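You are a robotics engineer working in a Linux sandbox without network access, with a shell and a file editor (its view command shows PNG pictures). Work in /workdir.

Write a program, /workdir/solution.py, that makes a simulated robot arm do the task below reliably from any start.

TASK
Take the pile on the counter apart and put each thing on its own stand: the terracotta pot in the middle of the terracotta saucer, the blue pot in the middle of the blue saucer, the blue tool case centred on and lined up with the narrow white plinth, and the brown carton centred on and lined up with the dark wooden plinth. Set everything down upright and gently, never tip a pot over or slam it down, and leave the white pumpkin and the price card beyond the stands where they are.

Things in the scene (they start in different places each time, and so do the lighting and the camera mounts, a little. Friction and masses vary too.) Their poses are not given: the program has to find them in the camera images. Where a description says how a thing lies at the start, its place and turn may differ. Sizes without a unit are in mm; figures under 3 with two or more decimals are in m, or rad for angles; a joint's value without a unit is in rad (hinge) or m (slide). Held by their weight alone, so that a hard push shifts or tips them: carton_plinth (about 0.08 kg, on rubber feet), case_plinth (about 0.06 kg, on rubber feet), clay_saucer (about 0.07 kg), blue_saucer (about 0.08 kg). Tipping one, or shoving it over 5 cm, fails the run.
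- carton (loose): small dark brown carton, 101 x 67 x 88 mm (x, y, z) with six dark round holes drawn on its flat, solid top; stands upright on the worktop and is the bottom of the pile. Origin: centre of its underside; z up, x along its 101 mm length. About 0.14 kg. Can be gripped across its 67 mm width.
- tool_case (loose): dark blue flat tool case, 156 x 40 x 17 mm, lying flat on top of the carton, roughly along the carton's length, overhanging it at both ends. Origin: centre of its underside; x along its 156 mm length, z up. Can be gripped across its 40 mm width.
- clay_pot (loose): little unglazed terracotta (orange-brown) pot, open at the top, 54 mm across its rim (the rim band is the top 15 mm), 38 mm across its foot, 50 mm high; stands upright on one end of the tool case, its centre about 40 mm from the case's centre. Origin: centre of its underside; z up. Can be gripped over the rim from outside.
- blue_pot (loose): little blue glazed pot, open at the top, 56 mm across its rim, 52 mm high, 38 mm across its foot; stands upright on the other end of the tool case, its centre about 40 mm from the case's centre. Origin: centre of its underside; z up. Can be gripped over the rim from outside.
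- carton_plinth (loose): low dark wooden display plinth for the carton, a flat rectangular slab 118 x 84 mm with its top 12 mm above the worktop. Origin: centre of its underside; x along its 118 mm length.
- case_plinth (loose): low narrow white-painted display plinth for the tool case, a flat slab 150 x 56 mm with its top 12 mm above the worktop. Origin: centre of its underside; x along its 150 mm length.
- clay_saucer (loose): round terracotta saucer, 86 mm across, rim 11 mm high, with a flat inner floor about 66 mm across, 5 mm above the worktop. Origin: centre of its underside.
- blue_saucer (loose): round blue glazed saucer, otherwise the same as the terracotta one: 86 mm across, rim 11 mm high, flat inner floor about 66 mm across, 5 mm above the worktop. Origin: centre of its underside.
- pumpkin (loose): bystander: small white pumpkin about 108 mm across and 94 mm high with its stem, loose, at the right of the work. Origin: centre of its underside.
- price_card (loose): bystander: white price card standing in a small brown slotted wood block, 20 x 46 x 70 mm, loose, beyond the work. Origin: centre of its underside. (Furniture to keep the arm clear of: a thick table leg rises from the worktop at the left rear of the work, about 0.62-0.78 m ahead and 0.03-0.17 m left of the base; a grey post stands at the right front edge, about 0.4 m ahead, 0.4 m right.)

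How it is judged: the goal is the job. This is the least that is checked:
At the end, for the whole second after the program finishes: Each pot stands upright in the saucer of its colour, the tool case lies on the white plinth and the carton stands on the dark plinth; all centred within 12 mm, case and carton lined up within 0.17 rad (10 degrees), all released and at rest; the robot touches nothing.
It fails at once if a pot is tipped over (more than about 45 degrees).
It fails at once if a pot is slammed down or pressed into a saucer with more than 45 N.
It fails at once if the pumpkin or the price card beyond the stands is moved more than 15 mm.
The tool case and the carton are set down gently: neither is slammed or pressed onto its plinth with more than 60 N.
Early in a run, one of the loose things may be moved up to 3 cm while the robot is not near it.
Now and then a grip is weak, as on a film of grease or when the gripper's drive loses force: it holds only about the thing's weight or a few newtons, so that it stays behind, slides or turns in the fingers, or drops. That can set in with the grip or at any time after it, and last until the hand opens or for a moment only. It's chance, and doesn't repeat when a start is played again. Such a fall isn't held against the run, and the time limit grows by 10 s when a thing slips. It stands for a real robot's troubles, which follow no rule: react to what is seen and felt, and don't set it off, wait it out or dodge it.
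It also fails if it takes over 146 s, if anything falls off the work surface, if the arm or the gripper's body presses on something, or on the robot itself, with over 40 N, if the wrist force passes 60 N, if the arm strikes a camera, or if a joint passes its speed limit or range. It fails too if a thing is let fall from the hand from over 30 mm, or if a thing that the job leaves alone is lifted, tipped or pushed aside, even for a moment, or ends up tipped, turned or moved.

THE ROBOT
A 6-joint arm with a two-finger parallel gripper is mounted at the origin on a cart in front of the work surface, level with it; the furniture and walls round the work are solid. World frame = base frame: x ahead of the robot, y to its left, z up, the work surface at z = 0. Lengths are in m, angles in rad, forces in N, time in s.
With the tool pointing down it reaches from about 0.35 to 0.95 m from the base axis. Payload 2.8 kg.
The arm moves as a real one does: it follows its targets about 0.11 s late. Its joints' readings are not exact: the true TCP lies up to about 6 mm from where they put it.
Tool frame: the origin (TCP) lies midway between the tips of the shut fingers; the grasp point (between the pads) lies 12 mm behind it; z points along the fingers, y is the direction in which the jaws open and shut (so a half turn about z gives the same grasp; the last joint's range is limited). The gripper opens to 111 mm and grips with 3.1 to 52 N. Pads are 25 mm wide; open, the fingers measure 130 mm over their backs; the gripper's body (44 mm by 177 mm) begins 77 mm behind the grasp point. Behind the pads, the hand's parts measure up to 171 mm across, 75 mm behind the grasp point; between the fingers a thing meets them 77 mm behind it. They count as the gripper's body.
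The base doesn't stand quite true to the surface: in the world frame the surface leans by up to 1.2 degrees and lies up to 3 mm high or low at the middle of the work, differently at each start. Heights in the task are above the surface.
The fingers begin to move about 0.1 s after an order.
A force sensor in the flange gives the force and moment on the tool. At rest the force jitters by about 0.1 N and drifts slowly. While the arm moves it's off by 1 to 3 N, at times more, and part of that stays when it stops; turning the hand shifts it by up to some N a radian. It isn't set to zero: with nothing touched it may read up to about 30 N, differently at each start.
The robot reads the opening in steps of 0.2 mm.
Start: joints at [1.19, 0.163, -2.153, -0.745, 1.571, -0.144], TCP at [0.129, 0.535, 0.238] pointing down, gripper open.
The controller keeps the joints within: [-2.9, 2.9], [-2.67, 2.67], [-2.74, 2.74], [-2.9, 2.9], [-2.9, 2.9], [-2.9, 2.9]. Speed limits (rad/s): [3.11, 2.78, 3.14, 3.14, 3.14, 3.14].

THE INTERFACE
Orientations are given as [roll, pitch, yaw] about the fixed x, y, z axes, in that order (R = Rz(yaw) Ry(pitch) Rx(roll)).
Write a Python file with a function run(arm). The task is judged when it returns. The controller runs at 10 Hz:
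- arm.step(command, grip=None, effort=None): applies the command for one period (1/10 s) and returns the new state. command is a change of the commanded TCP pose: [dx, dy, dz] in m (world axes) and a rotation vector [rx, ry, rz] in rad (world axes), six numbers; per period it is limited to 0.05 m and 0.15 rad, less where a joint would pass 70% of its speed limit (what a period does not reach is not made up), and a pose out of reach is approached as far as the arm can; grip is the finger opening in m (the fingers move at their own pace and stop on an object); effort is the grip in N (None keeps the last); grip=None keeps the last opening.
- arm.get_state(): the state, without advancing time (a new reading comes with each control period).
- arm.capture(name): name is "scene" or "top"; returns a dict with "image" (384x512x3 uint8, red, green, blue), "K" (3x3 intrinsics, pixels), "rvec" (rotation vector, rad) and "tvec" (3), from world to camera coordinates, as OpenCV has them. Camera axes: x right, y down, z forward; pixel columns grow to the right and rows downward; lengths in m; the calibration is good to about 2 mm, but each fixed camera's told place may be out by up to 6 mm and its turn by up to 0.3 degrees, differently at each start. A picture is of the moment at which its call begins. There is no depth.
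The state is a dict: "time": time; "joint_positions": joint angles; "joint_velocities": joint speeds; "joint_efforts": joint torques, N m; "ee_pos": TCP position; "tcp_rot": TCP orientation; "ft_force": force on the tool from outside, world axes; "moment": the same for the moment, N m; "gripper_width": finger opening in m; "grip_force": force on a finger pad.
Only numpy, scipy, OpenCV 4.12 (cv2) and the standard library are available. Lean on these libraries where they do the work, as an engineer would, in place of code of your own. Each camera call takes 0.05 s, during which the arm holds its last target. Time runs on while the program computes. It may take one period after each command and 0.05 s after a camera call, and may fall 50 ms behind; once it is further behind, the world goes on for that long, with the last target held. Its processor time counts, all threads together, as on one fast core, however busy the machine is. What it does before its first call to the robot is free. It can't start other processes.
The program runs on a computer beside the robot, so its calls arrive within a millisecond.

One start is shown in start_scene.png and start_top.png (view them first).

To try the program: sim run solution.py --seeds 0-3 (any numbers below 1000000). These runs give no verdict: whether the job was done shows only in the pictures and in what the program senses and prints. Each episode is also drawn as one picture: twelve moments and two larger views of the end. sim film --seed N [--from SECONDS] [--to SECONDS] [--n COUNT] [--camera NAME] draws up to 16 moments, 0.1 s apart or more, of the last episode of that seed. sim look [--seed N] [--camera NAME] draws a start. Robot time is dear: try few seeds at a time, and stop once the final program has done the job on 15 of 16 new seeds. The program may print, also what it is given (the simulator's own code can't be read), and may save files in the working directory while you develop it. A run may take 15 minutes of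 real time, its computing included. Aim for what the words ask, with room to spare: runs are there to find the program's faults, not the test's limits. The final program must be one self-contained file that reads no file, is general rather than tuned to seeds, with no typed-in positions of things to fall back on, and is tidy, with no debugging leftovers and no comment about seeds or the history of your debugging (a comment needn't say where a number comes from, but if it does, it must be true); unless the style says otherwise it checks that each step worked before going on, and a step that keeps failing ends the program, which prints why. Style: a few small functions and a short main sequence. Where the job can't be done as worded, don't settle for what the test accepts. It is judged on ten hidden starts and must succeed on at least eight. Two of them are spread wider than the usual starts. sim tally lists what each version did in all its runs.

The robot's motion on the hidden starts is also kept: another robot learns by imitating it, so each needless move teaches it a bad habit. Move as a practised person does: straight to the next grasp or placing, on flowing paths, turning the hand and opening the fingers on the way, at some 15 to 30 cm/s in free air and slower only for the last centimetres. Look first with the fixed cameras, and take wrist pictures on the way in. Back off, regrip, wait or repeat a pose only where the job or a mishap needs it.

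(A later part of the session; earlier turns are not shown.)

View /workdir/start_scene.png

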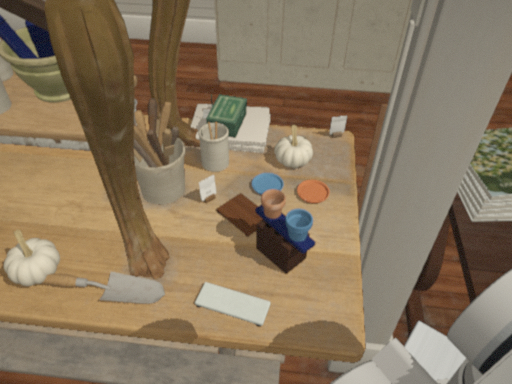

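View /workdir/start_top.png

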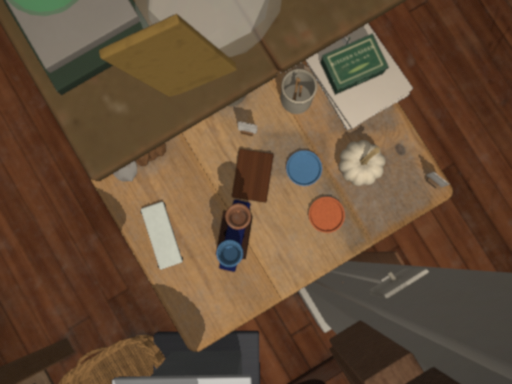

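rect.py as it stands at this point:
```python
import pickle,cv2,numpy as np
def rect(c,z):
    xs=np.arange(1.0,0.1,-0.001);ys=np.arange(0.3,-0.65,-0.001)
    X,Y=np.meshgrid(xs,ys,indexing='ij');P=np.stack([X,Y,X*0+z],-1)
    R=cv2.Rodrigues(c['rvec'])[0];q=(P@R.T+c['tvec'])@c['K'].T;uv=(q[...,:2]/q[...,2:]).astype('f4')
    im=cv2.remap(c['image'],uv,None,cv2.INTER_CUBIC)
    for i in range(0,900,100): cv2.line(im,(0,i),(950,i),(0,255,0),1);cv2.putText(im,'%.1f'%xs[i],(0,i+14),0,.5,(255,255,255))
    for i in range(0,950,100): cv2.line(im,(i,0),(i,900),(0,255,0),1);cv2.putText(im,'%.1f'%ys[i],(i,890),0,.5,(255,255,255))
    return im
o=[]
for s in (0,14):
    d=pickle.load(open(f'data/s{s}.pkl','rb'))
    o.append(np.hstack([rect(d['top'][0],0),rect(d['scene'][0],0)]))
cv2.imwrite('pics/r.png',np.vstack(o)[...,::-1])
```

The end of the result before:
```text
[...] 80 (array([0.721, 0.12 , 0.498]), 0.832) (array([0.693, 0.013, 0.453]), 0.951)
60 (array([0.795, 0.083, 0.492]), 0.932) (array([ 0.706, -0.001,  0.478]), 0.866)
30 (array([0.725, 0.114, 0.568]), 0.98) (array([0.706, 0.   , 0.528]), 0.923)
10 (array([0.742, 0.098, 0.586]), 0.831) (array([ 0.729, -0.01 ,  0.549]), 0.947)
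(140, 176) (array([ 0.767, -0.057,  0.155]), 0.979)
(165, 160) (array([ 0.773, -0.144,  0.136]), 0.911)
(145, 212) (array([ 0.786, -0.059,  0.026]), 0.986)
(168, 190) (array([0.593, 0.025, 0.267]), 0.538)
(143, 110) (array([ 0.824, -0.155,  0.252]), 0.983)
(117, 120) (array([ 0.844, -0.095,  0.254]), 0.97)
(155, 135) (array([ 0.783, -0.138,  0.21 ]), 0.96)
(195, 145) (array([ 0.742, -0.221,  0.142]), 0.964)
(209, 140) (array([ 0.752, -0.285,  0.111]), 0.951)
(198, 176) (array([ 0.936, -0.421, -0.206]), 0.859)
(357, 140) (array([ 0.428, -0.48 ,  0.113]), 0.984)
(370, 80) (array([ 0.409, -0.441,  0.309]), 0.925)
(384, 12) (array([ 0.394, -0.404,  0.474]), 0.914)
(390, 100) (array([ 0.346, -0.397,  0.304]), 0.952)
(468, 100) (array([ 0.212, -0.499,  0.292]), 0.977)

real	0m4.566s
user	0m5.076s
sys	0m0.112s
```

```bash
cd /workdir; cat > col.py <<'E'
import cv2,numpy as np
np.set_printoptions(precision=2,suppress=True,linewidth=200)
for n,H,pts in(('T',432,dict(blue=[(322,153),(706,184),(1117,1155),(1123,1558),(1674,1494),(1675,1116),(1220,1125)],navy=[(140,136),(1722,274),(1226,1155),(1668,1146),(740,1416),(1560,1537)],orange=[(205,294),(592,614),(1577,1076),(1606,1392),(1239,682)],clay=[(130,163),(113,160),(1234,557),(1218,553),(1660,1176),(1644,1178),(1236,1185),(736,1447)],dark=[(314,250),(765,268),(130,640),(1156,668),(1178,1420),(1762,1474)],carton=[(165,140),(640,190),(1588,1540),(1286,1490),(1252,1150)],white=[(140,260),(780,150),(1115,545),(660,710),(1707,1592),(1208,262)],shadow=[(1190,235),(1720,1190),(1315,120)])),
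 ('S',440,dict(blue=[(195,120),(690,205),(1650,1224),(1186,1618),(1222,1375),(690,225),(612,1190)],navy=[(92,230),(660,208),(1185,550),(1255,1400),(1310,1050),(1615,1585)],orange=[(268,277),(597,737),(1578,1141),(1228,1517)],clay=[(72,205),(72,180),(628,185),(1150,525),(1750,1075),(1280,1405),(1350,1050),(1644,1595),(1644,1565)],dark=[(286,168),(830,198),(1208,696),(1092,1498),(1686,1461)],carton=[(65,255),(650,265),(1175,595),(1240,1455),(1295,1100),(665,620)],white=[(185,320),(755,740),(160,1055),(1594,1050),(1240,225)],shadow=[(695,310),(1800,1120),(1185,1450),(1230,1095)]))):
    im=cv2.imread(f'pics/{n}.png')[...,::-1].astype('f4');L=np.log(cv2.blur(im,(3,3))+8);F=np.dstack([L[...,0]-L[...,1],L[...,2]-L[...,1],L[...,1]])
    out=F.copy()
    for i in range(4):
        for j in range(4):
            t=out[i*H:(i+1)*H,j*480:(j+1)*480];t-=np.median(t[150:330,100:380].reshape(-1,3),0)
    for k,p in pts.items(): print(n,k,*[out[y,x] for x,y in p])
    cv2.imwrite(f'pics/F{n}.png',np.clip(100+out[...,0]*400,0,255).astype('u1'))
cv2.imwrite('pics/a.png',np.vstack([cv2.imread('pics/FT.png')[864:],cv2.imread('pics/FS.png')[880:]]))
E
python3 col.py
```

View /workdir/pics/a.png

```text
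T blue [-0.59  0.54 -0.04] [-0.63  0.55 -0.05] [-0.46  0.55 -0.14] [-0.59  0.56 -0.2 ] [-0.49  0.54 -0.03] [-0.58  0.55 -0.4 ] [-0.48  0.56 -0.13]
T navy [-0.37  0.99 -1.19] [-0.39  0.99 -1.22] [-0.17  0.74 -0.96] [-0.37  1.   -1.12] [-0.16  0.7  -1.03] [-0.13  0.71 -0.95]
T orange [ 0.33 -0.09 -0.34] [ 0.24 -0.13 -0.2 ] [ 0.38 -0.1  -0.27] [ 0.31 -0.08 -0.26] [ 0.31 -0.07 -0.21]
T clay [0.09 0.07 0.  ] [ 0.11  0.04 -0.81] [ 0.09  0.06 -0.01] [ 0.05  0.09 -0.49] [ 0.09  0.06 -0.37] [ 0.08  0.08 -0.65] [ 0.12  0.04 -0.05] [ 0.08  0.07 -0.02]
T dark [ 0.23 -0.1  -0.78] [ 0.22 -0.07 -0.84] [ 0.27 -0.08 -0.72] [ 0.18 -0.09 -0.6 ] [ 0.21 -0.12 -0.84] [ 0.21 -0.06 -0.72]
T carton [ 0.13  0.09 -1.09] [ 0.14  0.11 -1.09] [ 0.1   0.06 -0.89] [ 0.13  0.13 -1.17] [-0.    0.03 -0.16]
T white [-0.22  0.27  0.63] [-0.28  0.3   0.61] [-0.22  0.33  0.33] [-0.28  0.42  0.32] [-0.23  0.34  0.29] [-0.18  0.27 -0.04]
T shadow [-0.01 -0.   -0.48] [-0.03  0.04 -0.28] [-0.02  0.05 -0.08]
S blue [-0.4   0.39 -0.06] [-0.53  0.44 -0.34] [-0.52  0.48 -0.07] [-0.33  0.39 -0.13] [-0.25  0.37 -0.59] [-0.52  0.44 -0.4 ] [-0.46  0.48 -0.88]
S navy [-0.11  0.62 -0.76] [-0.32  0.9  -0.81] [-0.16  0.69 -0.83] [-0.06  0.45 -0.95] [-0.18  0.69 -0.8 ] [-0.35  0.87 -1.  ]
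S orange [ 0.23 -0.09 -0.25] [ 0.18 -0.14 -0.13] [ 0.3  -0.11 -0.22] [ 0.26 -0.1  -0.24]
S clay [ 0.04  0.07 -0.29] [ 0.11  0.01 -0.39] [ 0.14  0.01 -0.34] [ 0.11  0.02 -0.53] [ 0.13  0.01 -0.46] [ 0.09  0.02 -0.54] [ 0.12  0.03 -0.46] [ 0.17 -0.06 -0.79] [ 0.18 -0.01 -0.72]
S dark [ 0.17 -0.07 -0.57] [ 0.23 -0.07 -0.5 ] [ 0.18 -0.11 -0.48] [ 0.14 -0.09 -0.58] [ 0.27 -0.17 -0.7 ]
S carton [ 0.04  0.03 -0.95] [ 0.17  0.09 -1.28] [ 0.04  0.02 -0.99] [ 0.06  0.05 -0.91] [ 0.06  0.02 -0.96] [ 0.07  0.07 -1.66]
S white [-0.14  0.2   0.33] [-0.18  0.29  0.23] [-0.2  0.2  0.3] [-0.14  0.25  0.47] [-0.14  0.21 -0.09]
S shadow [ 0.01  0.   -0.21] [ 0.04 -0.07 -0.35] [-0.01  0.08 -0.54] [ 0.03 -0.02 -0.32]
```

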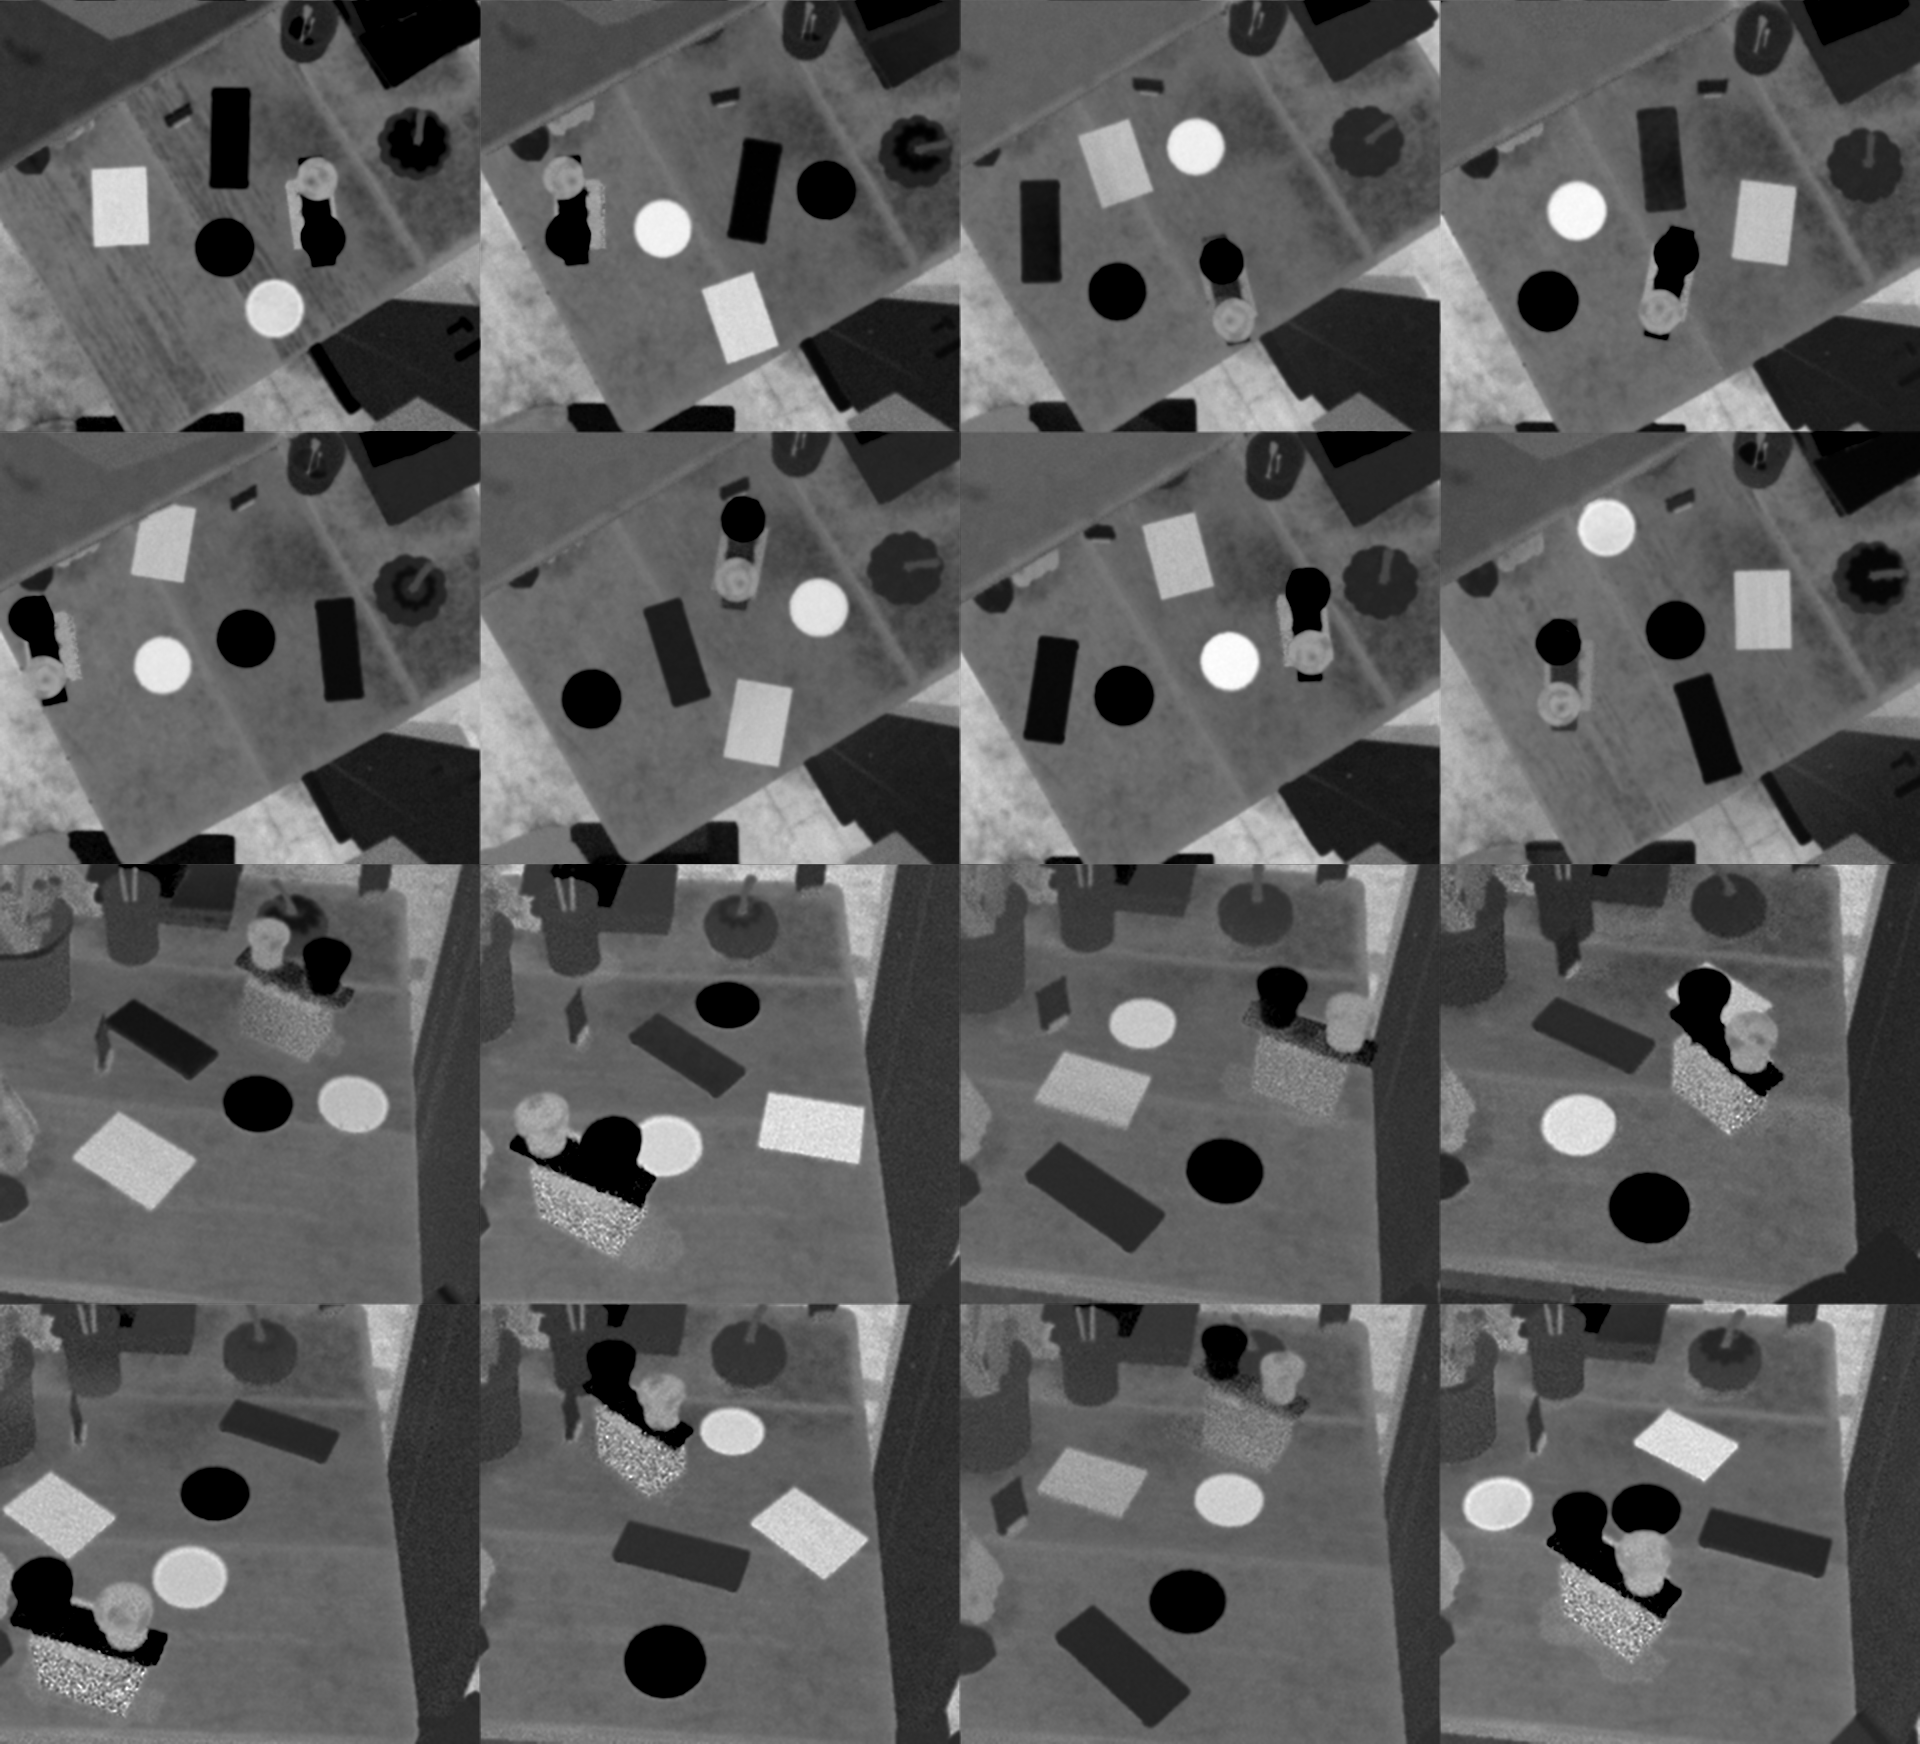

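```bash
cd /workdir; cat > p1.py <<'E'
"""Take the pile apart and set each thing on its own stand.

Things are found by colour and located by fitting their outlines in the two
fixed cameras. The hand is measured in the same pictures, which ties the
cameras to the arm. Poses are 4x4 matrices; units are m, rad, N and s.
"""
from dataclasses import dataclass
from itertools import product

import cv2
import numpy as np
from scipy.ndimage import maximum_filter
from scipy.spatial.transform import Rotation

cv2.setNumThreads(1)


class Failure(Exception):
    """A step that cannot be completed; the message says why."""


# ------------------------------------------------------------------ geometry

def frame(xyz=(0, 0, 0), rotvec=(0, 0, 0)):
    pose = np.eye(4)
    pose[:3, :3] = cv2.Rodrigues(np.array(rotvec, float))[0]
    pose[:3, 3] = xyz
    return pose


def yawed(angle):
    return frame(rotvec=(0, 0, angle))


def pitched(angle):
    return frame(rotvec=(0, angle, 0))


def apply(pose, points):
    return points @ np.swapaxes(pose[..., :3, :3], -1, -2) + pose[..., None, :3, 3]


def moved(pose, change):
    """Shift a pose and turn it about its own origin, in world axes."""
    result = frame(rotvec=change[3:]) @ pose
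    result[:3, 3] = pose[:3, 3] + change[:3]
    return result


def difference(goal, pose):
    """The change that moves pose to goal."""
    turn = Rotation.from_matrix(goal[:3, :3] @ pose[:3, :3].T).as_rotvec()
    return np.r_[goal[:3, 3] - pose[:3, 3], turn]


def grid(radius, axes=np.eye(3)[:2], step=0.003):
    """Offsets that fill a square spanned by two axes."""
    count = round(radius / step)
    return np.mgrid[-count:count + 1, -count:count + 1].reshape(2, -1).T * step @ axes


def ring(radius, z, count=24):
    angle = np.arange(count) * 2 * np.pi / count
    return np.c_[radius * np.cos(angle), radius * np.sin(angle), np.full(count, z)]


@dataclass(eq=False)
class Solid:
    """A convex body with its origin in the middle of its underside."""
    name: str
    colour: str
    points: np.ndarray
    is_round: bool
    pose: np.ndarray = None
    seen: bool = False          # a picture has confirmed the pose

    def __post_init__(self):
        self.half = self.points.max(0)[:2]
        self.height = self.points[:, 2].max()

    def corners(self):
        return apply(self.pose, self.points)

    def top(self):
        return self.corners()[:, 2].max()

    def gaps(self, points):
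        """How far points are outside the solid: across it and along its z axis."""
        local = (points - self.pose[:3, 3]) @ self.pose[:3, :3]
        if self.is_round:
            across = np.hypot(local[..., 0], local[..., 1]) - self.half[0]
        else:
            across = np.maximum(abs(local[..., 0]) - self.half[0], abs(local[..., 1]) - self.half[1])
        return across, abs(local[..., 2] - self.height / 2) - self.height / 2


def box(name, colour, length, width, height, feet=0.0, pose=None):
    corners = product((-length / 2, length / 2), (-width / 2, width / 2), (feet, height))
    return Solid(name, colour, np.array(list(corners)), False, pose)


def lathed(name, colour, profile, pose=None):
    """A round solid, from (radius, height) pairs."""
    return Solid(name, colour, np.vstack([ring(r, z) for r, z in profile]), True, pose)


# ------------------------------------------------------------ the arm's shape

TOOL_LENGTH, WRIST_LINK, SIDE_OFFSET, SHOULDER_HEIGHT = 0.229, 0.219, 0.079, 0.295
HOUSING_RADIUS, HOUSING_LENGTH = 0.047, 0.142      # joint 4's motor, right of the wrist link
UP = np.array([0.0, 0.0, 1.0])


def wrist_geometry(tcp):
    """Wrist centre, joint 4's centre and the arm plane's left normal, for TCP poses."""
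    wrist = tcp[..., :3, 3] - TOOL_LENGTH * tcp[..., :3, 2]
    x, y = wrist[..., 0], wrist[..., 1]
    swing = np.arctan2(y, x) - np.arcsin(SIDE_OFFSET / np.maximum(np.hypot(x, y), SIDE_OFFSET))
    left = np.stack([-np.sin(swing), np.cos(swing), 0 * swing], -1)
    link = np.cross(tcp[..., :3, 2], left)
    link /= np.linalg.norm(link, axis=-1, keepdims=True)
    return wrist, wrist - WRIST_LINK * link, left


def arm_solids(tcp, width):
    """The hand's body, its two fingers, then the links that can hide the work."""
    hand = tcp @ pitched(np.pi)
    wrist, joint4, left = wrist_geometry(tcp)
    ahead = (wrist - joint4) / WRIST_LINK
    link = frame(joint4)
    link[:3, :3] = np.c_[ahead, left, np.cross(ahead, left)]
    side = width / 2 + 0.0048
    return [
        box("hand", "grey", 0.044, 0.177, 0.089, pose=hand @ frame((0, 0, 0.089))),
        box("finger", "grey", 0.025, 0.0095, 0.089, pose=hand @ frame((0, side, 0))),
        box("finger", "grey", 0.025, 0.0095, 0.089, pose=hand @ frame((0, -side, 0))),
        lathed("wrist", "grey", [(0.033, 0), (0.033, 0.115)], hand @ frame((0, 0, 0.178))),
        box("link", "grey", 0.2, 0.066, 0.066, pose=link @ frame((0.1, 0, -0.033))),
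        box("housing", "grey", 0.1, 0.165, 0.1, pose=link @ frame((0, -0.064, -0.05))),
        box("forearm", "grey", 0.3, 0.06, 0.2, pose=link @ frame((-0.13, -0.068, 0))),
    ]


# -------------------------------------------------------------------- vision

# Colours are judged against the worktop, in log ratios, which shadows barely change.
# Each rule is (feature, value where it fails, value where it holds).
WARM, COOL, VIOLET, LIGHT = range(4)
FEATURES = np.float32([[1, -1, 0], [-1, 0, 1], [1, -2, 1], [0, 1, 0]])
COLOURS = {
    "red": [(WARM, 0.07, 0.14)],
    "clay": [(WARM, 0.025, 0.07), (WARM, 0.27, 0.17), (LIGHT, -1.05, -0.8)],
    "blue": [(COOL, 1.2, 1.7), (VIOLET, 0.36, 0.2)],
    "navy": [(COOL, 0.5, 1.1), (VIOLET, 0.2, 0.36)],
    "black": [(LIGHT, -0.65, -0.92), (COOL, 0.7, 0.3)],
    "white": [(COOL, 0.35, 0.7), (COOL, 1.8, 1.4), (LIGHT, -0.45, -0.15)],
    "grey": [(COOL, 0.35, 0.7), (COOL, 1.8, 1.4)],
}
EDGE_CHANNELS = np.float32([[2.5, -2.5, 0], [0, -1.5, 1.5], [0.33, 0.34, 0.33]])


def sample(image, pixels):
    return cv2.remap(image, np.float32(pixels), None, cv2.INTER_LINEAR)


class Camera:
    """A fixed camera and its latest picture."""

    def __init__(self, shot):
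        self.K = shot["K"]
        self.from_world = frame(shot["tvec"], shot["rvec"])
        self.load(shot)
        middle = self.project(WORK_CENTRE + grid(0.15, step=0.01))[None]
        self.worktop = [float(np.median(sample(f, middle))) for f in self.features]
        self.unit = [1.0] * 4     # COOL counts in steps from the worktop to the grey furniture
        self.unit[COOL] = float(np.percentile(self.features[COOL][::4, ::4], 92)) - self.worktop[COOL]

    def load(self, shot):
        image = np.float32(shot["image"])
        self.channels = cv2.transform(image, EDGE_CHANNELS)
        logs = cv2.log(cv2.GaussianBlur(image, (3, 3), 0.6) + 8)
        self.features = cv2.split(cv2.transform(logs, FEATURES))
        self.maps = {}

    def likeness(self, colour):
        """Per pixel, from 0 to 1, how well it matches a colour."""
        if colour not in self.maps:
            self.maps[colour] = 1
            for k, fails, holds in COLOURS[colour]:
                zero, span = self.worktop[k] + fails * self.unit[k], (holds - fails) * self.unit[k]
                self.maps[colour] *= np.clip((self.features[k] - zero) / span, 0, 1)
        return self.maps[colour]

    def project(self, points):
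        rays = apply(self.from_world, points) @ self.K.T
        return rays[..., :2] / rays[..., 2:]

    def outline(self, corners):
        """Points along a convex body's silhouette, with their outward image normals."""
        pixels = self.project(corners)
        hull = cv2.convexHull(np.float32(pixels), returnPoints=False).ravel()
        hull = np.append(hull, hull[0])
        sides = np.diff(pixels[hull], axis=0)
        lengths = np.hypot(*sides.T)
        along = np.append(0, np.cumsum(lengths))
        at = np.arange(1, along[-1], 2.0)
        k = np.searchsorted(along, at) - 1
        share = ((at - along[k]) / lengths[k])[:, None]
        points = corners[hull[k]] * (1 - share) + corners[hull[k + 1]] * share
        return points, sides[k, ::-1] * (1, -1) / lengths[k, None]

    def clear_view(self, corners, others):
        """Mask of the pixels where no other solid stands in front of a body."""
        eye = np.linalg.inv(self.from_world)[:2, 3]
        distance = np.hypot(*(corners.mean(0)[:2] - eye))
        low, high = corners[:, 2].min() + 0.009, corners[:, 2].max() - 0.009
        mask = np.ones(self.channels.shape[:2], np.uint8)
        for other in others:
            points = other.corners()
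            nearer = np.hypot(*(points.mean(0)[:2] - eye)) < distance
            if points[:, 2].max() > low and (nearer or points[:, 2].min() > high):
                hull = cv2.convexHull(np.int32(np.rint(self.project(points))))
                cv2.fillConvexPoly(mask, hull, 0)
                cv2.polylines(mask, [hull], True, 0, 3)
        return mask


class Sighting:
    """What some cameras can see of one solid, past the others, near a given pose."""

    def __init__(self, solid, pose, cameras, solids):
        others = [s for s in solids if s is not solid and s.pose is not None]
        self.solid = solid
        self.views = [(camera, camera.likeness(solid.colour),
                       camera.clear_view(apply(pose, solid.points), others)) for camera in cameras]

    def search(self, poses, offsets):
        """(score, pose) of the shifted pose with the most colour contrast across its outline."""
        scores = np.zeros((len(poses), len(offsets)))
        for camera, likeness, clear in self.views:
            origin = poses[0][None, :3, 3]
            shifts = np.float32(camera.project(origin + offsets) - camera.project(origin))[:, None]
            for score, pose in zip(scores, poses):
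                points, normals = camera.outline(apply(pose, self.solid.points))
                pixels, step = np.float32(camera.project(points)) + shifts, np.float32(1.8 * normals)
                contrast = sample(likeness, pixels - step) - sample(likeness, pixels + step)
                score += (contrast * sample(clear, pixels)).mean(1) / len(self.views)
        i, j = np.unravel_index(scores.argmax(), scores.shape)
        return scores[i, j], frame(offsets[j]) @ poses[i]

    def edges(self, pose):
        """For each outline point in view: the point, its image motion per metre, the
        distance in pixels to the edge found (nan if none); and the share in view."""
        found, total = [], 0
        across = np.arange(-5, 5.01, 0.5)
        for camera, likeness, clear in self.views:
            points, normals = camera.outline(apply(pose, self.solid.points))
            pixels = camera.project(points)
            lines = pixels[:, None] + across[:, None] * normals[:, None]
            colour, like = sample(camera.channels, lines), sample(likeness, lines)
            slope = np.linalg.norm(np.gradient(colour, axis=1), axis=2)
            merit = np.sqrt(slope[:, 4:-4]) * (like[:, :-8] - 0.8 * like[:, 8:])
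            peak = across[4 + merit.argmax(1)]
            weight = slope ** 3 * (abs(across - peak[:, None]) <= 1.5) + 1e-9
            miss = np.where(merit.max(1) > 0.4, weight @ across / weight.sum(1), np.nan)
            nudged = camera.project(points[:, None] + 0.001 * np.eye(3)) - pixels[:, None]
            motion = (nudged * normals[:, None]).sum(2) / 0.001
            found.append(np.c_[points, motion, miss][sample(clear, pixels[None])[0] > 0])
            total += len(points)
        found = np.vstack(found)
        return found[:, :3], found[:, 3:6], found[:, 6], len(found) / total

    def fit(self, pose, freedom):
        """Fit the outline to the picture's edges. freedom's columns are the changes of
        pose to expect. Returns the pose and the outline's shares that match and are in view."""
        for _ in range(3):
            points, motion, miss, in_view = self.edges(pose)
            change = solve(rigid_motion(points - pose[:3, 3], motion) @ freedom, miss)
            pose = moved(pose, freedom @ change)
        return pose, in_view * np.sum(abs(miss) < 1) / max(len(miss), 1), in_view


def rigid_motion(levers, motion):
    """Image motion of outline points per shift and turn of their body."""
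    return np.c_[motion, np.cross(levers, motion)]


def solve(rows, miss):
    """Outlier-tolerant linear least squares with a unit prior on each unknown."""
    rows, miss = rows[np.isfinite(miss)], miss[np.isfinite(miss)]
    x = np.zeros(rows.shape[1])
    for scale in (2.0, 1.0, 0.6, 0.6):
        weighted = rows.T / (1 + ((miss - rows @ x) / scale) ** 2)
        x = np.linalg.solve(weighted @ rows + np.eye(len(x)), weighted @ miss)
    return x


WORK_CENTRE, WORK_RADIUS = np.array([0.55, -0.13, 0.0]), 0.34     # the region that is searched
SLIDING = np.diag([0.005, 0.005, 0, 0, 0, 0.1])


def turns(solid, pose, span=np.pi / 2):
    """Copies of a pose turned about the vertical by up to span."""
    count = 0 if solid.is_round and pose[2, 2] > 0.9 else round(span / 0.11)
    return [moved(pose, np.r_[0, 0, 0, 0, 0, 0.11 * k]) for k in range(-count, count + 1)]


class Scene:
    """Where the things are, kept up to date from the pictures."""

    def __init__(self, shots):
        self.cameras = {name: Camera(shot) for name, shot in shots.items()}
        self.worktop = np.eye(4)
        self.arm = []
        saucer = [(0.038, 0), (0.043, 0.008), (0.043, 0.011)]
        self.stands = {
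            lathed("terracotta pot", "clay", [(0.019, 0), (0.027, 0.037), (0.027, 0.05)]):
                lathed("terracotta saucer", "red", saucer),
            lathed("blue pot", "blue", [(0.019, 0), (0.028, 0.044), (0.028, 0.052)]):
                lathed("blue saucer", "blue", saucer),
            box("tool case", "navy", 0.156, 0.04, 0.017):
                box("white plinth", "white", 0.15, 0.056, 0.012, feet=0.004),
            box("carton", "black", 0.101, 0.067, 0.088):
                box("dark plinth", "red", 0.118, 0.084, 0.012, feet=0.004),
        }
        self.pumpkin = lathed("pumpkin", "white", [(0.035, 0), (0.054, 0.025), (0.052, 0.048), (0.033, 0.067)])
        self.things = [*self.stands, *self.stands.values(), self.pumpkin]

    def sighting(self, solid, pose, names=("scene", "top")):
        return Sighting(solid, pose, [self.cameras[n] for n in names], self.things + self.arm)

    def level(self, pose, height):
        """A pose at the same place and turn, upright at a height above the worktop."""
        local = np.linalg.inv(self.worktop) @ pose
        return self.worktop @ frame((*local[:2, 3], height)) @ yawed(np.arctan2(local[1, 0], local[0, 0]))

    def blobs(self, solid, height, count=3):
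        """Poses at a height where the cameras show a patch of the solid's colour."""
        places = WORK_CENTRE + grid(WORK_RADIUS, step=0.01) + height * UP
        middles = apply(self.worktop, places + solid.height / 2 * UP)
        density = 0
        for camera in self.cameras.values():
            likeness = camera.likeness(solid.colour)
            patches = cv2.blur(likeness, (25, 25)) - cv2.blur(likeness, (71, 71))
            density += np.maximum(sample(patches, camera.project(middles)[None])[0], 0)
        square = density.reshape(round(len(places) ** 0.5), -1)
        peaks = np.argsort(-density * (square == maximum_filter(square, 7)).ravel())
        return [self.worktop @ frame(places[k]) for k in peaks[:count]]

    def locate(self, solid, guesses, radius=0.03, span=np.pi / 2, least=0.15):
        """Put the solid at its best match around any of the guesses."""
        score, solid.pose = max((self.sighting(solid, g).search(turns(solid, g, span), grid(radius, step=0.005))
                                 for g in guesses), key=lambda match: match[0])
        DBG.append((solid.name, round(score, 2)))  #D
        if score < least:
            raise Failure(f"cannot find the {solid.name}")

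    def align(self, solids):
        """Adjust the cameras, the worktop's lean and the solids' places to both pictures."""
        camera_play = np.array([0.003] * 3 + [0.003] * 3)
        worktop_play = np.array([0, 0, 0.002, 0.012, 0.012, 0])
        rows, misses = [], []
        for (i, (name, camera)), (j, solid) in product(enumerate(self.cameras.items()), enumerate(solids)):
            points, motion, miss, _ = self.sighting(solid, solid.pose, [name]).edges(solid.pose)
            row = np.zeros((len(points), 3 + len(solids), 6))
            row[:, i] = -rigid_motion(points - np.linalg.inv(camera.from_world)[:3, 3], motion) * camera_play
            row[:, 2] = rigid_motion(points - WORK_CENTRE, motion) * worktop_play
            row[:, 3 + j] = rigid_motion(points - solid.pose[:3, 3], motion) @ SLIDING
            rows.append(row.reshape(len(points), 6 * row.shape[1]))
            misses.append(miss)
        change = solve(np.vstack(rows), np.concatenate(misses)).reshape(-1, 6)
        for camera, x in zip(self.cameras.values(), change):
            camera.from_world = np.linalg.inv(moved(np.linalg.inv(camera.from_world), x * camera_play))
        lean = moved(frame(WORK_CENTRE), change[2] * worktop_play) @ frame(-WORK_CENTRE)
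        self.worktop = lean @ self.worktop
        for solid, x in zip(solids, change[3:]):
            solid.pose = lean @ moved(solid.pose, SLIDING @ x)

    def survey_stands(self):
        """Find the stands, and shift the cameras until they agree on them."""
        stands, disagreement = list(self.stands.values()), []
        for stand in stands:
            self.locate(stand, self.blobs(stand, 0))
            a, b = (self.sighting(stand, stand.pose, [n]).search([stand.pose], grid(0.024))[1] for n in self.cameras)
            disagreement.append((a - b)[:3, 3])
        for camera, share in zip(self.cameras.values(), (0.5, -0.5)):
            camera.from_world = camera.from_world @ frame(share * np.median(disagreement, axis=0))
        self.align(stands)

    def survey_pile(self):
        """Find the pile from the top down; each thing narrows the search for the next."""
        clay, blue, case, carton = self.stands
        shelf = carton.height + case.height
        self.locate(blue, self.blobs(blue, shelf, 4))
        self.locate(case, [self.level(blue.pose, carton.height)], 0.06)
        self.locate(clay, [self.level(case.pose, shelf)], 0.06)
        self.locate(case, [case.pose], 0.02, 0.2)
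        self.locate(carton, [self.level(case.pose, 0)], 0.03, 0.5, 0.08)
        for _ in range(3):
            self.align([*self.stands, *self.stands.values()])
        self.locate(self.pumpkin, self.blobs(self.pumpkin, 0, 6), least=0)
DBG=[]  #D
E
cat > tv.py <<'E'
import pickle,time,sys
from p1 import *
np.set_printoptions(precision=3,suppress=True,linewidth=200)
def overlay(sc,n,img,crop,k=4,solids=None):
    u0,v0,w,h=crop;o=cv2.resize(img[v0:v0+h,u0:u0+w],None,fx=k,fy=k,interpolation=cv2.INTER_CUBIC);c=sc.cameras[n]
    for s in solids or sc.things:
        P,m,miss,_=sc.sighting(s,s.pose,[n]).edges(s.pose)
        for p,e in zip(c.project(P),miss): cv2.circle(o,(int((p[0]-u0+.5)*k),int((p[1]-v0+.5)*k)),1,(0,255,0) if abs(e)<1 else (255,0,0),-1)
    return o
if __name__=='__main__':
  O=[]
  for s in range(16):
    d=pickle.load(open(f'data/s{s}.pkl','rb'));DBG.clear();t=time.process_time()
    sc=Scene({n:d[n][0] for n in('scene','top')});sc.survey_stands();sc.survey_pile();t=time.process_time()-t
    print(s,'%.2fs'%t,np.array([x[1] for x in DBG]),'lean',np.degrees(sc.worktop[:2,2]),apply(sc.worktop,WORK_CENTRE[None])[0,2].round(4))
    r=[]
    for th in sc.things[:8]:
        a,b=[sc.sighting(th,th.pose,[n]).fit(th.pose,SLIDING) for n in sc.cameras]
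        r.append('%s %.1f %.2f/%.2f'%(th.pose[:2,3].round(2),1e3*np.linalg.norm((a[0]-b[0])[:3,3]),a[1]/a[2],b[1]/b[2]))
    print('   ',*r)
    if s in(0,1,10,11,12,14):O.append(np.hstack([overlay(sc,'scene',d['scene'][0]['image'],(145,130,235,220),2),overlay(sc,'top',d['top'][0]['image'],(100,100,280,220),2)]))
  cv2.imwrite('pics/a.png',np.vstack([np.hstack(O[i:i+2]) for i in(0,2,4)])[...,::-1])
E
OMP_NUM_THREADS=1 python3 tv.py
```

View /workdir/pics/a.png

```text
0 0.31s [0.66 0.72 0.64 0.61 0.58 0.4  0.94 0.36 0.42 0.8 ] lean [-0.579 -1.293] -0.0049
    [ 0.61 -0.01] 0.5 0.91/0.90 [ 0.68 -0.04] 1.2 0.90/0.50 [ 0.64 -0.03] 3.2 0.81/0.74 [ 0.64 -0.03] 0.2 0.98/0.94 [ 0.43 -0.11] 1.0 1.00/1.00 [ 0.64 -0.28] 0.7 1.00/1.00 [ 0.48 -0.01] 0.9 1.00/1.00 [ 0.49 -0.27] 0.7 0.99/1.00
1 0.30s [0.78 0.67 0.72 0.69 0.69 0.4  0.73 0.4  0.46 0.77] lean [ 0.291 -0.987] -0.0077
    [ 0.59 -0.04] 2.2 0.76/0.95 [ 0.5  -0.04] 1.3 0.73/1.00 [ 0.54 -0.04] 2.9 0.80/0.78 [ 0.54 -0.04] 1.0 1.00/0.92 [ 0.41 -0.09] 0.4 1.00/1.00 [ 0.56 -0.16] 1.1 1.00/1.00 [ 0.61 -0.27] 0.7 1.00/1.00 [ 0.44 -0.24] 0.7 0.99/0.99
2 0.29s [0.57 0.63 0.47 0.55 0.92 0.43 0.76 0.39 0.41 0.78] lean [-0.265 -0.879] -0.0046
    [ 0.47 -0.09] 1.8 0.91/0.82 [ 0.55 -0.09] 0.6 0.94/0.88 [ 0.51 -0.09] 4.5 0.81/0.79 [ 0.51 -0.09] 3.2 0.98/0.94 [ 0.58 -0.26] 1.3 1.00/1.00 [0.48 0.03] 0.6 1.00/1.00 [ 0.4  -0.19] 1.0 1.00/1.00 [ 0.65 -0.07] 1.9 0.99/0.82
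3 0.29s [0.83 0.76 0.79 0.65 0.86 0.37 0.81 0.38 0.41 0.7 ] lean [-0.948  0.868] -0.0085
    [ 0.48 -0.22] 0.6 0.98/0.90 [ 0.4  -0.23] 1.3 0.91/0.81 [ 0.44 -0.23] 3.5 0.71/0.94 [ 0.44 -0.23] 1.1 1.00/0.94 [ 0.68 -0.13] 0.9 1.00/1.00 [ 0.54 -0.12] 0.1 1.00/1.00 [ 0.66 -0.28] 0.5 1.00/1.00 [0.52 0.03] 0.7 1.00/1.00
4 0.29s [0.82 0.7  0.57 0.91 0.9  0.28 0.82 0.26 0.33 0.58] lean [0.664 0.822] -0.0052
    [ 0.49 -0.14] 1.2 0.89/0.83 [ 0.57 -0.13] 0.8 0.96/0.81 [ 0.53 -0.14] 5.7 0.74/0.81 [ 0.53 -0.14] 2.1 0.98/0.95 [ 0.42 -0.01] 0.2 1.00/1.00 [ 0.68 -0.14] 1.2 1.00/1.00 [ 0.52 -0.29] 1.1 0.98/1.00 [ 0.57 -0.02] 1.5 1.00/1.00
5 0.29s [0.93 0.75 0.76 0.71 0.9  0.32 0.78 0.36 0.45 0.42] lean [-0.633 -0.528] -0.0072
    [ 0.67 -0.19] 1.8 0.85/0.93 [ 0.58 -0.19] 0.6 0.95/0.95 [ 0.62 -0.19] 4.0 0.70/0.97 [ 0.62 -0.19] 1.2 1.00/0.95 [0.59 0.02] 1.4 1.00/1.00 [ 0.53 -0.37] 0.6 1.00/1.00 [ 0.44 -0.08] 0.7 1.00/1.00 [ 0.42 -0.2 ] 1.3 1.00/1.00
6 0.29s [0.91 0.74 0.71 0.78 0.96 0.33 0.82 0.33 0.36 0.6 ] lean [0.449 0.396] -0.003
    [ 0.65 -0.23] 1.2 0.95/0.93 [ 0.57 -0.24] 0.5 1.00/1.00 [ 0.61 -0.24] 3.5 0.84/0.91 [ 0.61 -0.23] 1.2 1.00/0.92 [ 0.48 -0.24] 0.6 1.00/1.00 [0.45 0.03] 0.8 1.00/1.00 [ 0.7  -0.04] 1.4 0.95/0.64 [ 0.49 -0.12] 1.9 0.99/0.99
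7 0.30s [0.79 0.68 0.86 0.58 0.91 0.27 0.76 0.29 0.41 0.58] lean [-0.593 -1.688] -0.0049
    [ 0.53 -0.1 ] 2.4 0.74/0.85 [ 0.46 -0.07] 1.1 0.94/0.91 [ 0.5  -0.08] 4.2 0.65/0.93 [ 0.5  -0.08] 1.5 0.98/1.00 [ 0.65 -0.22] 1.9 1.00/1.00 [ 0.39 -0.16] 0.5 1.00/1.00 [ 0.66 -0.07] 0.9 1.00/0.77 [ 0.52 -0.27] 0.5 0.98/1.00
8 0.30s [0.85 0.72 0.76 0.74 0.88 0.3  0.77 0.3  0.41 0.36] lean [0.135 1.204] -0.0071
    [ 0.58 -0.29] 1.1 0.82/0.97 [ 0.5  -0.29] 0.8 0.95/0.98 [ 0.54 -0.29] 2.4 0.71/0.87 [ 0.54 -0.29] 0.9 1.00/1.00 [ 0.4  -0.23] 0.5 1.00/1.00 [ 0.5  -0.16] 0.2 1.00/1.00 [ 0.66 -0.17] 0.9 0.97/1.00 [ 0.56 -0.  ] 0.7 1.00/1.00
9 0.31s [0.6  0.66 0.74 0.63 0.84 0.4  0.74 0.41 0.4  0.58] lean [-0.033 -0.121] -0.0074
    [0.57 0.06] 1.3 0.92/0.82 [0.49 0.05] 0.5 1.00/1.00 [0.53 0.05] 4.3 0.83/0.79 [0.53 0.05] 1.0 0.98/1.00 [ 0.51 -0.07] 0.6 1.00/1.00 [ 0.57 -0.31] 1.4 1.00/1.00 [ 0.57 -0.21] 0.5 1.00/1.00 [ 0.38 -0.19] 1.2 1.00/1.00
10 0.30s [1.   0.86 0.65 0.74 0.9  0.45 0.72 0.41 0.27 0.72] lean [0.915 0.062] -0.0051
    [ 0.38 -0.23] 1.3 0.73/0.80 [ 0.46 -0.22] 0.9 1.00/1.00 [ 0.42 -0.23] 3.0 0.84/0.95 [ 0.42 -0.23] 0.2 1.00/0.94 [ 0.63 -0.19] 0.9 1.00/1.00 [ 0.42 -0.07] 0.4 1.00/1.00 [0.51 0.05] 1.0 0.99/1.00 [ 0.61 -0.07] 1.3 0.91/0.99
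11 0.29s [0.93 0.83 0.83 0.49 0.91 0.45 0.83 0.42 0.38 0.8 ] lean [0.172 0.588] -0.0082
    [ 0.41 -0.14] 0.4 0.98/0.95 [ 0.49 -0.17] 0.8 1.00/0.86 [ 0.45 -0.16] 3.3 0.82/0.93 [ 0.45 -0.16] 0.7 1.00/0.84 [ 0.55 -0.02] 0.4 1.00/1.00 [0.42 0.02] 0.8 1.00/1.00 [ 0.63 -0.14] 0.5 1.00/1.00 [ 0.54 -0.29] 2.6 1.00/0.95
12 0.30s [0.92 0.84 0.69 0.64 0.85 0.43 0.7  0.4  0.4  0.6 ] lean [-0.185  0.437] -0.0085
    [0.48 0.08] 1.1 0.96/0.95 [0.56 0.1 ] 0.4 0.98/0.98 [0.52 0.09] 4.1 0.81/0.78 [0.52 0.09] 0.9 1.00/1.00 [ 0.5  -0.07] 1.2 1.00/1.00 [ 0.55 -0.19] 0.4 1.00/1.00 [ 0.53 -0.33] 1.2 1.00/1.00 [ 0.69 -0.06] 1.6 1.00/0.80
13 0.30s [0.91 0.8  0.79 0.75 0.97 0.42 0.82 0.37 0.41 0.69] lean [-0.505  0.052] -0.0038
    [ 0.6  -0.19] 0.6 0.86/0.90 [ 0.68 -0.2 ] 1.0 0.88/0.98 [ 0.64 -0.2 ] 3.8 0.80/0.88 [ 0.64 -0.2 ] 1.5 1.00/1.00 [ 0.57 -0.31] 0.4 1.00/1.00 [0.45 0.03] 0.3 1.00/1.00 [ 0.51 -0.1 ] 0.6 1.00/1.00 [ 0.41 -0.22] 0.9 0.99/0.99
14 0.30s [0.99 0.93 0.59 0.61 0.91 0.31 0.81 0.25 0.38 0.34] lean [0.044 1.096] -0.0063
    [ 0.52 -0.31] 0.5 0.73/0.98 [ 0.61 -0.31] 0.2 1.00/1.00 [ 0.57 -0.31] 2.8 0.76/0.84 [ 0.57 -0.31] 0.5 0.96/0.97 [ 0.53 -0.21] 0.4 1.00/1.00 [ 0.48 -0.05] 0.4 1.00/1.00 [0.49 0.05] 0.5 1.00/1.00 [ 0.68 -0.13] 1.0 0.89/0.98
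15 0.30s [0.87 0.69 0.64 0.66 0.89 0.43 0.82 0.38 0.38 0.56] lean [ 0.03  -1.683] -0.0078
    [ 0.45 -0.01] 0.4 0.98/0.81 [ 0.53 -0.01] 1.4 0.96/0.88 [ 0.49 -0.01] 4.2 0.74/0.79 [ 0.49 -0.01] 0.4 0.96/0.97 [ 0.71 -0.06] 1.0 1.00/0.96 [ 0.56 -0.16] 0.2 1.00/1.00 [ 0.41 -0.2 ] 1.6 1.00/1.00 [ 0.59 -0.28] 0.2 0.99/0.99
```

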